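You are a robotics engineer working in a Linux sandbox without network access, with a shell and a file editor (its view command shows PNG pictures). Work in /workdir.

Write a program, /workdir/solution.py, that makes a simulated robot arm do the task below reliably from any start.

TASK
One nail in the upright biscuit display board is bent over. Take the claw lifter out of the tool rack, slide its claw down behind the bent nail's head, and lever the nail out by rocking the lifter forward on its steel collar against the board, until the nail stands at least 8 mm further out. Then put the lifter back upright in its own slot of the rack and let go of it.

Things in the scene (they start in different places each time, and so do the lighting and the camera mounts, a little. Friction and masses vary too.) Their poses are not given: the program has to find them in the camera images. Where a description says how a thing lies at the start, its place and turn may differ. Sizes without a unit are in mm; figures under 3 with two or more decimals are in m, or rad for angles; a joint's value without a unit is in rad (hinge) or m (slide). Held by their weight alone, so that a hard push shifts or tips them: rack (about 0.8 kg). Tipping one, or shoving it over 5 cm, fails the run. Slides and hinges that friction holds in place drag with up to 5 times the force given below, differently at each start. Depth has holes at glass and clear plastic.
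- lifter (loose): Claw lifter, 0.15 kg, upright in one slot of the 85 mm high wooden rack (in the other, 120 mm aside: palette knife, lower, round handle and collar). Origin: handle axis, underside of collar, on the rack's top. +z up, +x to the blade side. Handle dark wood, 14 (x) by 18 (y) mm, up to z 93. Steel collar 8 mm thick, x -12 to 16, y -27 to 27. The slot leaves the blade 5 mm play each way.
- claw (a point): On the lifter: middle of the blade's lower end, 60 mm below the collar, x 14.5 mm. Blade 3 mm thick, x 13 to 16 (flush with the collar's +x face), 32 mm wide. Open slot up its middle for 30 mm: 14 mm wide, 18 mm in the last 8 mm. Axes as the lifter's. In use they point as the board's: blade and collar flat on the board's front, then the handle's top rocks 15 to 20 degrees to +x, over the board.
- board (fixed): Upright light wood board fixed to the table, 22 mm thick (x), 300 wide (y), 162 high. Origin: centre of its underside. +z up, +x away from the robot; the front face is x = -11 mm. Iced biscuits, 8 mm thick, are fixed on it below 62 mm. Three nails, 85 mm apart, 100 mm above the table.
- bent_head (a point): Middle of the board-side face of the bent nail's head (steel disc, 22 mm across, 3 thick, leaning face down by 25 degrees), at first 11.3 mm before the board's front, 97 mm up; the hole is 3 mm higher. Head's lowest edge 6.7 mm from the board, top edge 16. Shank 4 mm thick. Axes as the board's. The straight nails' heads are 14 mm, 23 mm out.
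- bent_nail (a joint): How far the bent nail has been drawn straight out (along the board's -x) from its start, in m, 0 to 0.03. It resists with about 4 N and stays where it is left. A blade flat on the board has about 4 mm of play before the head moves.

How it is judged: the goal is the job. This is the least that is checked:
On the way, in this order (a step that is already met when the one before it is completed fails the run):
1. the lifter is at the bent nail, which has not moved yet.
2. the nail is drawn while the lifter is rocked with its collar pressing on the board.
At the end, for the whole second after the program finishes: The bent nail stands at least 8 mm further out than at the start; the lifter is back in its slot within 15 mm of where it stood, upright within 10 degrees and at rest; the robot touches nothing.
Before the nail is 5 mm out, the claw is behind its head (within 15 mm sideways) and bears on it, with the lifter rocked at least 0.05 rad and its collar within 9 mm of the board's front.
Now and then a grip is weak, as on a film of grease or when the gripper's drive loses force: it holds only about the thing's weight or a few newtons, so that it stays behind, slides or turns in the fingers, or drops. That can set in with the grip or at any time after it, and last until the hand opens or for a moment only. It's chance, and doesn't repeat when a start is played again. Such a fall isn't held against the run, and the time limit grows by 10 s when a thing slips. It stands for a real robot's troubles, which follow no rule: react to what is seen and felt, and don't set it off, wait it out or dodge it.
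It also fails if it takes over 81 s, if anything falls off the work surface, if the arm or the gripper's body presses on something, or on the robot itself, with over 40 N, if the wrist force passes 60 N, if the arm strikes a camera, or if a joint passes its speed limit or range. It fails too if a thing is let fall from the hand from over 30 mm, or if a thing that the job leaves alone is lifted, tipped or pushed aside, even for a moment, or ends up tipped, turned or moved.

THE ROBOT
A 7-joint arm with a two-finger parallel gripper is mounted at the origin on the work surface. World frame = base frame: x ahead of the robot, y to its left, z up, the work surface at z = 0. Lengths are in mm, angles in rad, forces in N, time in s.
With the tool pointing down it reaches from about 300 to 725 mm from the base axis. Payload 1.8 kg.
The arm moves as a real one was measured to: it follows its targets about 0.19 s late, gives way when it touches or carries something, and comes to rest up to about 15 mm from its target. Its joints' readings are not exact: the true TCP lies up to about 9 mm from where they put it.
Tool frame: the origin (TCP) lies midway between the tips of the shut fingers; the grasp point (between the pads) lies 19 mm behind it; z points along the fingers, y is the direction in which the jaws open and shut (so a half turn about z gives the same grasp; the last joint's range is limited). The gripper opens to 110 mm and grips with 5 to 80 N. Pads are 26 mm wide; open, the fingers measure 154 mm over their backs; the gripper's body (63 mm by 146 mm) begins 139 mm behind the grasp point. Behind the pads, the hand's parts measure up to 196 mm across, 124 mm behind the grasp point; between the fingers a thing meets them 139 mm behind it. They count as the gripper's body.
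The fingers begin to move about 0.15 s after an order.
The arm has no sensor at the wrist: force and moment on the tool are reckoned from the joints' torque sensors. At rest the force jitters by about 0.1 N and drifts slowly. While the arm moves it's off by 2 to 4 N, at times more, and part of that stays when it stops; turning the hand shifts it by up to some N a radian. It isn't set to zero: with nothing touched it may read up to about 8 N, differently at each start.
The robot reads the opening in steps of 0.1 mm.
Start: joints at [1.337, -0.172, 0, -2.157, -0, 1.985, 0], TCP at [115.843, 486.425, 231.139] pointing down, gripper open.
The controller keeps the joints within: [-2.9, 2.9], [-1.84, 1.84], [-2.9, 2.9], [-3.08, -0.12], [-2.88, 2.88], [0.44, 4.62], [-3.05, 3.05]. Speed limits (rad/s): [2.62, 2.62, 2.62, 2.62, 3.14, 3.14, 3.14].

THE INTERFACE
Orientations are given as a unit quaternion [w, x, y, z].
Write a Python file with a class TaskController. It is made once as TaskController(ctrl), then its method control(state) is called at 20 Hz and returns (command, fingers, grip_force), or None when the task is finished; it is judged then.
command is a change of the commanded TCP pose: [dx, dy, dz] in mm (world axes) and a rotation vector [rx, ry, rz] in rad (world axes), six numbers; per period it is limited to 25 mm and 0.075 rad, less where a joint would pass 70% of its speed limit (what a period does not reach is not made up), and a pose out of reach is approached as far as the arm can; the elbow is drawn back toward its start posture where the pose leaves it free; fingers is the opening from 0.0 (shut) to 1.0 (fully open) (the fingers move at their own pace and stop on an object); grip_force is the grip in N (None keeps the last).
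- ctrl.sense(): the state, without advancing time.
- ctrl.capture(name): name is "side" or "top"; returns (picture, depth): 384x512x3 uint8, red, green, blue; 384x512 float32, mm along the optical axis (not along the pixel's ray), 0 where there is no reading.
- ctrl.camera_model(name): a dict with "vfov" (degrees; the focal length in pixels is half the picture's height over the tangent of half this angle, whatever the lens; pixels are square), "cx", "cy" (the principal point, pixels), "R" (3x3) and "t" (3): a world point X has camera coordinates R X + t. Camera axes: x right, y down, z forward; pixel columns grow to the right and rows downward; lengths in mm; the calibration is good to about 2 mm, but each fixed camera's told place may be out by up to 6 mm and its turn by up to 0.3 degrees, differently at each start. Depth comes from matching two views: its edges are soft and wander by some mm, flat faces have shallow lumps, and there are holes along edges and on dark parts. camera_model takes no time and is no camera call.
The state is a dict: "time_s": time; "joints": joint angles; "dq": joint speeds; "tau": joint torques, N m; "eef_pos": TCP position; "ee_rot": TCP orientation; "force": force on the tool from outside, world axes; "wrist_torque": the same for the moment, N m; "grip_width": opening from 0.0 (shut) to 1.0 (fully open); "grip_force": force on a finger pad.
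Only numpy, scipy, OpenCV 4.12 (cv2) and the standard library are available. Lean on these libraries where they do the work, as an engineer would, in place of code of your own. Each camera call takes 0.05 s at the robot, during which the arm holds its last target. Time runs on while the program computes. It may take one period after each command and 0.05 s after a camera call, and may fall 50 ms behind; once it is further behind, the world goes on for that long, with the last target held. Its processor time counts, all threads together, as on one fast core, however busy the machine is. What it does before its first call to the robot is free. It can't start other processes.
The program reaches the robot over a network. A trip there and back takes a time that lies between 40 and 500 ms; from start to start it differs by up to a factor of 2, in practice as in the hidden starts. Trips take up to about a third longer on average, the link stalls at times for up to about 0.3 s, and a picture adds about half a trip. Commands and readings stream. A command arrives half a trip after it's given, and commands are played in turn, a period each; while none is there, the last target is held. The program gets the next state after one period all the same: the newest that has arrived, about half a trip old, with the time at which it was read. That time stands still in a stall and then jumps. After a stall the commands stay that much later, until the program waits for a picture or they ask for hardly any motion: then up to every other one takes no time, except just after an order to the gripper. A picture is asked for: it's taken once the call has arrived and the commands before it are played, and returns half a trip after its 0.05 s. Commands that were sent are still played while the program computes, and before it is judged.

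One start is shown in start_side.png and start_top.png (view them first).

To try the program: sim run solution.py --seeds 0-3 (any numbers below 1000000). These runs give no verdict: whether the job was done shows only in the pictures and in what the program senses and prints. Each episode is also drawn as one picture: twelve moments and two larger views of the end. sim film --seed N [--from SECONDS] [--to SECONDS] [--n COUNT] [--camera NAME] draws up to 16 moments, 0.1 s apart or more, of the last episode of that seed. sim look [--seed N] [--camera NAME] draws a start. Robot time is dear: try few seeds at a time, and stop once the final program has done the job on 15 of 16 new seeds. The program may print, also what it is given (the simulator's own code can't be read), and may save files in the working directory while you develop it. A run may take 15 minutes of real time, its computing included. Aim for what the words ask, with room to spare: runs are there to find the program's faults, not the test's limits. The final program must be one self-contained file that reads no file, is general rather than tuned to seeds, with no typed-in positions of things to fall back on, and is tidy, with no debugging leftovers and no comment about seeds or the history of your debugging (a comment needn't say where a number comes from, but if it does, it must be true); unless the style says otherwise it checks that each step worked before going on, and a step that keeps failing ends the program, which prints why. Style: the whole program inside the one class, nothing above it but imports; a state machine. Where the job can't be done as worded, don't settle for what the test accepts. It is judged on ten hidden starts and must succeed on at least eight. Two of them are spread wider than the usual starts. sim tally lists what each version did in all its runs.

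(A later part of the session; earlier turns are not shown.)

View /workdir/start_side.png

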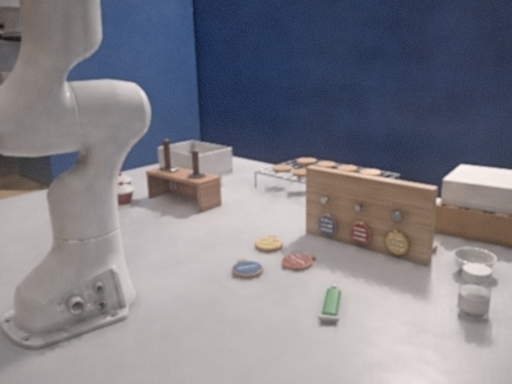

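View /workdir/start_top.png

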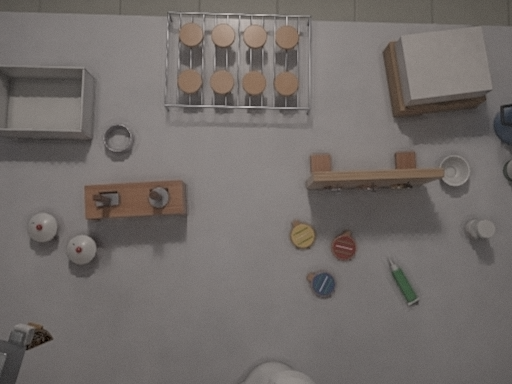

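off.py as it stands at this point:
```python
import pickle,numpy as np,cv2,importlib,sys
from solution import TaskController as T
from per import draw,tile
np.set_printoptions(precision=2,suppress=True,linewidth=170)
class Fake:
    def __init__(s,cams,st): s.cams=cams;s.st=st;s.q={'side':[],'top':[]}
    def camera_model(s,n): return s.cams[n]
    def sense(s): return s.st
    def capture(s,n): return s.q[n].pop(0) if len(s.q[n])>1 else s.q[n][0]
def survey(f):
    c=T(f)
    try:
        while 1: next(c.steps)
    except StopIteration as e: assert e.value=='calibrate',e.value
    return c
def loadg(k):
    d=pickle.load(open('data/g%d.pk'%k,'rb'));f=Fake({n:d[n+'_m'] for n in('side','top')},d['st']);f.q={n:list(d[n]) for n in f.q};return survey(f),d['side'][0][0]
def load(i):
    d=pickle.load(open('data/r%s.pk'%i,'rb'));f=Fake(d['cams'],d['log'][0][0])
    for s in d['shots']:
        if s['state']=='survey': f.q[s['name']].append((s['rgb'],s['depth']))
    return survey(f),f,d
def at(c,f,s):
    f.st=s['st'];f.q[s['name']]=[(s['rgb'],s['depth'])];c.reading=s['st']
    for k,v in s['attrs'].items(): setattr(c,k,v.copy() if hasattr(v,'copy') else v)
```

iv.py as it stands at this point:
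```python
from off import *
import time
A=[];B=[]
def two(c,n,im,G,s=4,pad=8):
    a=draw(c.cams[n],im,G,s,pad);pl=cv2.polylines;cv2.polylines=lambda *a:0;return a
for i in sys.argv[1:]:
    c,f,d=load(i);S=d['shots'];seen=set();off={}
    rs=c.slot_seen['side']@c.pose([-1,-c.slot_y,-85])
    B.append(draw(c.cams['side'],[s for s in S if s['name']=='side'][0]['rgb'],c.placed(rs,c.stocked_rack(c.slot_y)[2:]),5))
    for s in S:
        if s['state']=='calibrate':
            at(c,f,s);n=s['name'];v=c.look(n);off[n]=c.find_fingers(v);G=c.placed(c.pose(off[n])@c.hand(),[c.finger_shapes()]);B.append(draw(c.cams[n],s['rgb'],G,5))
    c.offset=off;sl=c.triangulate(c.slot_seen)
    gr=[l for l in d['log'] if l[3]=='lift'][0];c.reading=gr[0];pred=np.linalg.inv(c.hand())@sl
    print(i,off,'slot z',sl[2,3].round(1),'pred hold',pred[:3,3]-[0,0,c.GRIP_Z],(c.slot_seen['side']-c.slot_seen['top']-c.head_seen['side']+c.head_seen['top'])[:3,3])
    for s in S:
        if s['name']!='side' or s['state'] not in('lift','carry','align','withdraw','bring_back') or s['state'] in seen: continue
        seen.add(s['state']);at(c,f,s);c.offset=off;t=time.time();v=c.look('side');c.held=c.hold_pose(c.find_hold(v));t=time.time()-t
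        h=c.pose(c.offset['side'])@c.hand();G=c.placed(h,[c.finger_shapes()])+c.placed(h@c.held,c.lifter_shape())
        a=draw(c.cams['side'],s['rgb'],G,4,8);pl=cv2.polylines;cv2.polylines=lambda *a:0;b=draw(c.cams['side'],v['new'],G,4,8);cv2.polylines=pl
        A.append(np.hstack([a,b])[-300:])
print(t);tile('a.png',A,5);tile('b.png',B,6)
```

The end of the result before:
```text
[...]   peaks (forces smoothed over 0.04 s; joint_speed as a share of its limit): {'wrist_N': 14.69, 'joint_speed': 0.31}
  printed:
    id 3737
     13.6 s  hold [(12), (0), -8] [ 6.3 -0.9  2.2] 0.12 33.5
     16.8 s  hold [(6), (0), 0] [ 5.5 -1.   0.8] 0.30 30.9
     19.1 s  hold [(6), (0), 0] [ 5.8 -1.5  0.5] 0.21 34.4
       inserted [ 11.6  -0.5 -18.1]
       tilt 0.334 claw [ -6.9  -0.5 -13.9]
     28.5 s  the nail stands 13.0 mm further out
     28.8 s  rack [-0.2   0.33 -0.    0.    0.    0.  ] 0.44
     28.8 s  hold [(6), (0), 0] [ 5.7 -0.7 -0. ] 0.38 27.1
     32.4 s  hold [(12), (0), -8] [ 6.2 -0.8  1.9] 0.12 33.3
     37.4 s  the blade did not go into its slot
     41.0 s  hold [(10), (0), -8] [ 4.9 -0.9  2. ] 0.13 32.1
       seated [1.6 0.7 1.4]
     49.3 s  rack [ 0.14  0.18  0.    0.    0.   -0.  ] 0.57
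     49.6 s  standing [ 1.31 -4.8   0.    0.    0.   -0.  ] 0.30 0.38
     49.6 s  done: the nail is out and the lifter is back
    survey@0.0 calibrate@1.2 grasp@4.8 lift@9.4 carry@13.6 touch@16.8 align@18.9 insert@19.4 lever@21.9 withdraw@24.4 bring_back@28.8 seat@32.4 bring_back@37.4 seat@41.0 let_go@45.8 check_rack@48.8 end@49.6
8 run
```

```bash
cd /workdir; cat > iv.py <<'E'
from off import *
A=[];B=[]
for i in sys.argv[1:]:
    c,f,d=load(i);S=d['shots'];seen=set();off={}
    rs=c.slot_seen['side']@c.pose([-1,-c.slot_y,-85]);s0=[s for s in S if s['name']=='side'][0]['rgb']
    B.append(draw(c.cams['side'],s0,c.placed(rs,c.stocked_rack(c.slot_y)[2:]),4))
    B.append(draw(c.cams['top'],S[0]['rgb'],c.placed(c.rack,c.stocked_rack(c.slot_y)[1:]),4))
    B.append(draw(c.cams['side'],s0,c.placed(c.board_side,[c.nail_shapes(c.nail_y),c.board_shape()]),3))
    for s in S:
        if s['state']=='calibrate':
            at(c,f,s);n=s['name'];v=c.look(n);off[n]=c.find_fingers(v);G=c.placed(c.pose(off[n])@c.hand(),[c.finger_shapes()]);B.append(draw(c.cams[n],s['rgb'],G,4))
    c.offset=off;sl=c.triangulate(c.slot_seen)
    print(i,off,c.nail_y,np.degrees(np.arctan2(c.board_side[1,0],c.board_side[0,0])),'tri res',[c.across(n,sl[:3,3])@(c.slot_seen[n][:3,3]-off[n]-sl[:3,3]) for n in off])
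    row=[]
    for s in S:
        if s['name']!='side' or s['state'] not in('lift','carry','align','withdraw','bring_back') or s['state'] in seen: continue
        seen.add(s['state']);at(c,f,s);v=c.look('side');h=c.find_hold(v)
        if h is not None:c.hold=h
        h=c.pose(c.offset['side'])@c.hand();G=c.placed(h,[c.finger_shapes()])+c.placed(h@c.held(),c.lifter_shape())
        a=draw(c.cams['side'],s['rgb'],G,4,14);pl=cv2.polylines;cv2.polylines=lambda *a:0;b=draw(c.cams['side'],v['new'],G,4,14);cv2.polylines=pl
        row.append(np.hstack([a,b])[-330:])
    A+=row+[row[0]*0]*(5-len(row))
tile('a.png',A,5);tile('b.png',B,5)
E
OMP_NUM_THREADS=1 python3 iv.py 1189 5861 1785 3737 1021 | sed 's/np.int64//g;s/array//g' | grep -v ' hold '
```

View /workdir/a.png

View /workdir/b.png

```text
1189 {'side': ([ -2.09,  -1.86, -15.81]), 'top': ([-6.56, -2.44, -1.29])} -85.0 4.399220532952976 tri res [([-0.98, -0.11]), ([ 0.65, -0.72])]
5861 {'side': ([-3.17,  1.73, -4.21]), 'top': ([-15.28,  -1.22,  -2.04])} -85.0 -17.717625599090816 tri res [([-1.95, -0.09]), ([ 1.25, -1.46])]
1785 {'side': ([-14.17,  10.08,  -8.68]), 'top': ([-6.46,  2.43, -0.19])} 85.0 -11.224232485102661 tri res [([-0.42,  0.  ]), ([ 0.24, -0.25])]
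3737 {'side': ([ -7.36,   2.9 , -14.88]), 'top': ([-10.69,   4.43,   0.04])} -85.0 27.624265844635765 tri res [([-1.49, -0.15]), ([ 0.9 , -1.07])]
1021 {'side': ([-10.21,   4.78, -15.44]), 'top': ([0.01, 1.56, 0.39])} 0.0 22.549962197228346 tri res [([-1.16, -0.04]), ([ 0.62, -0.91])]
```

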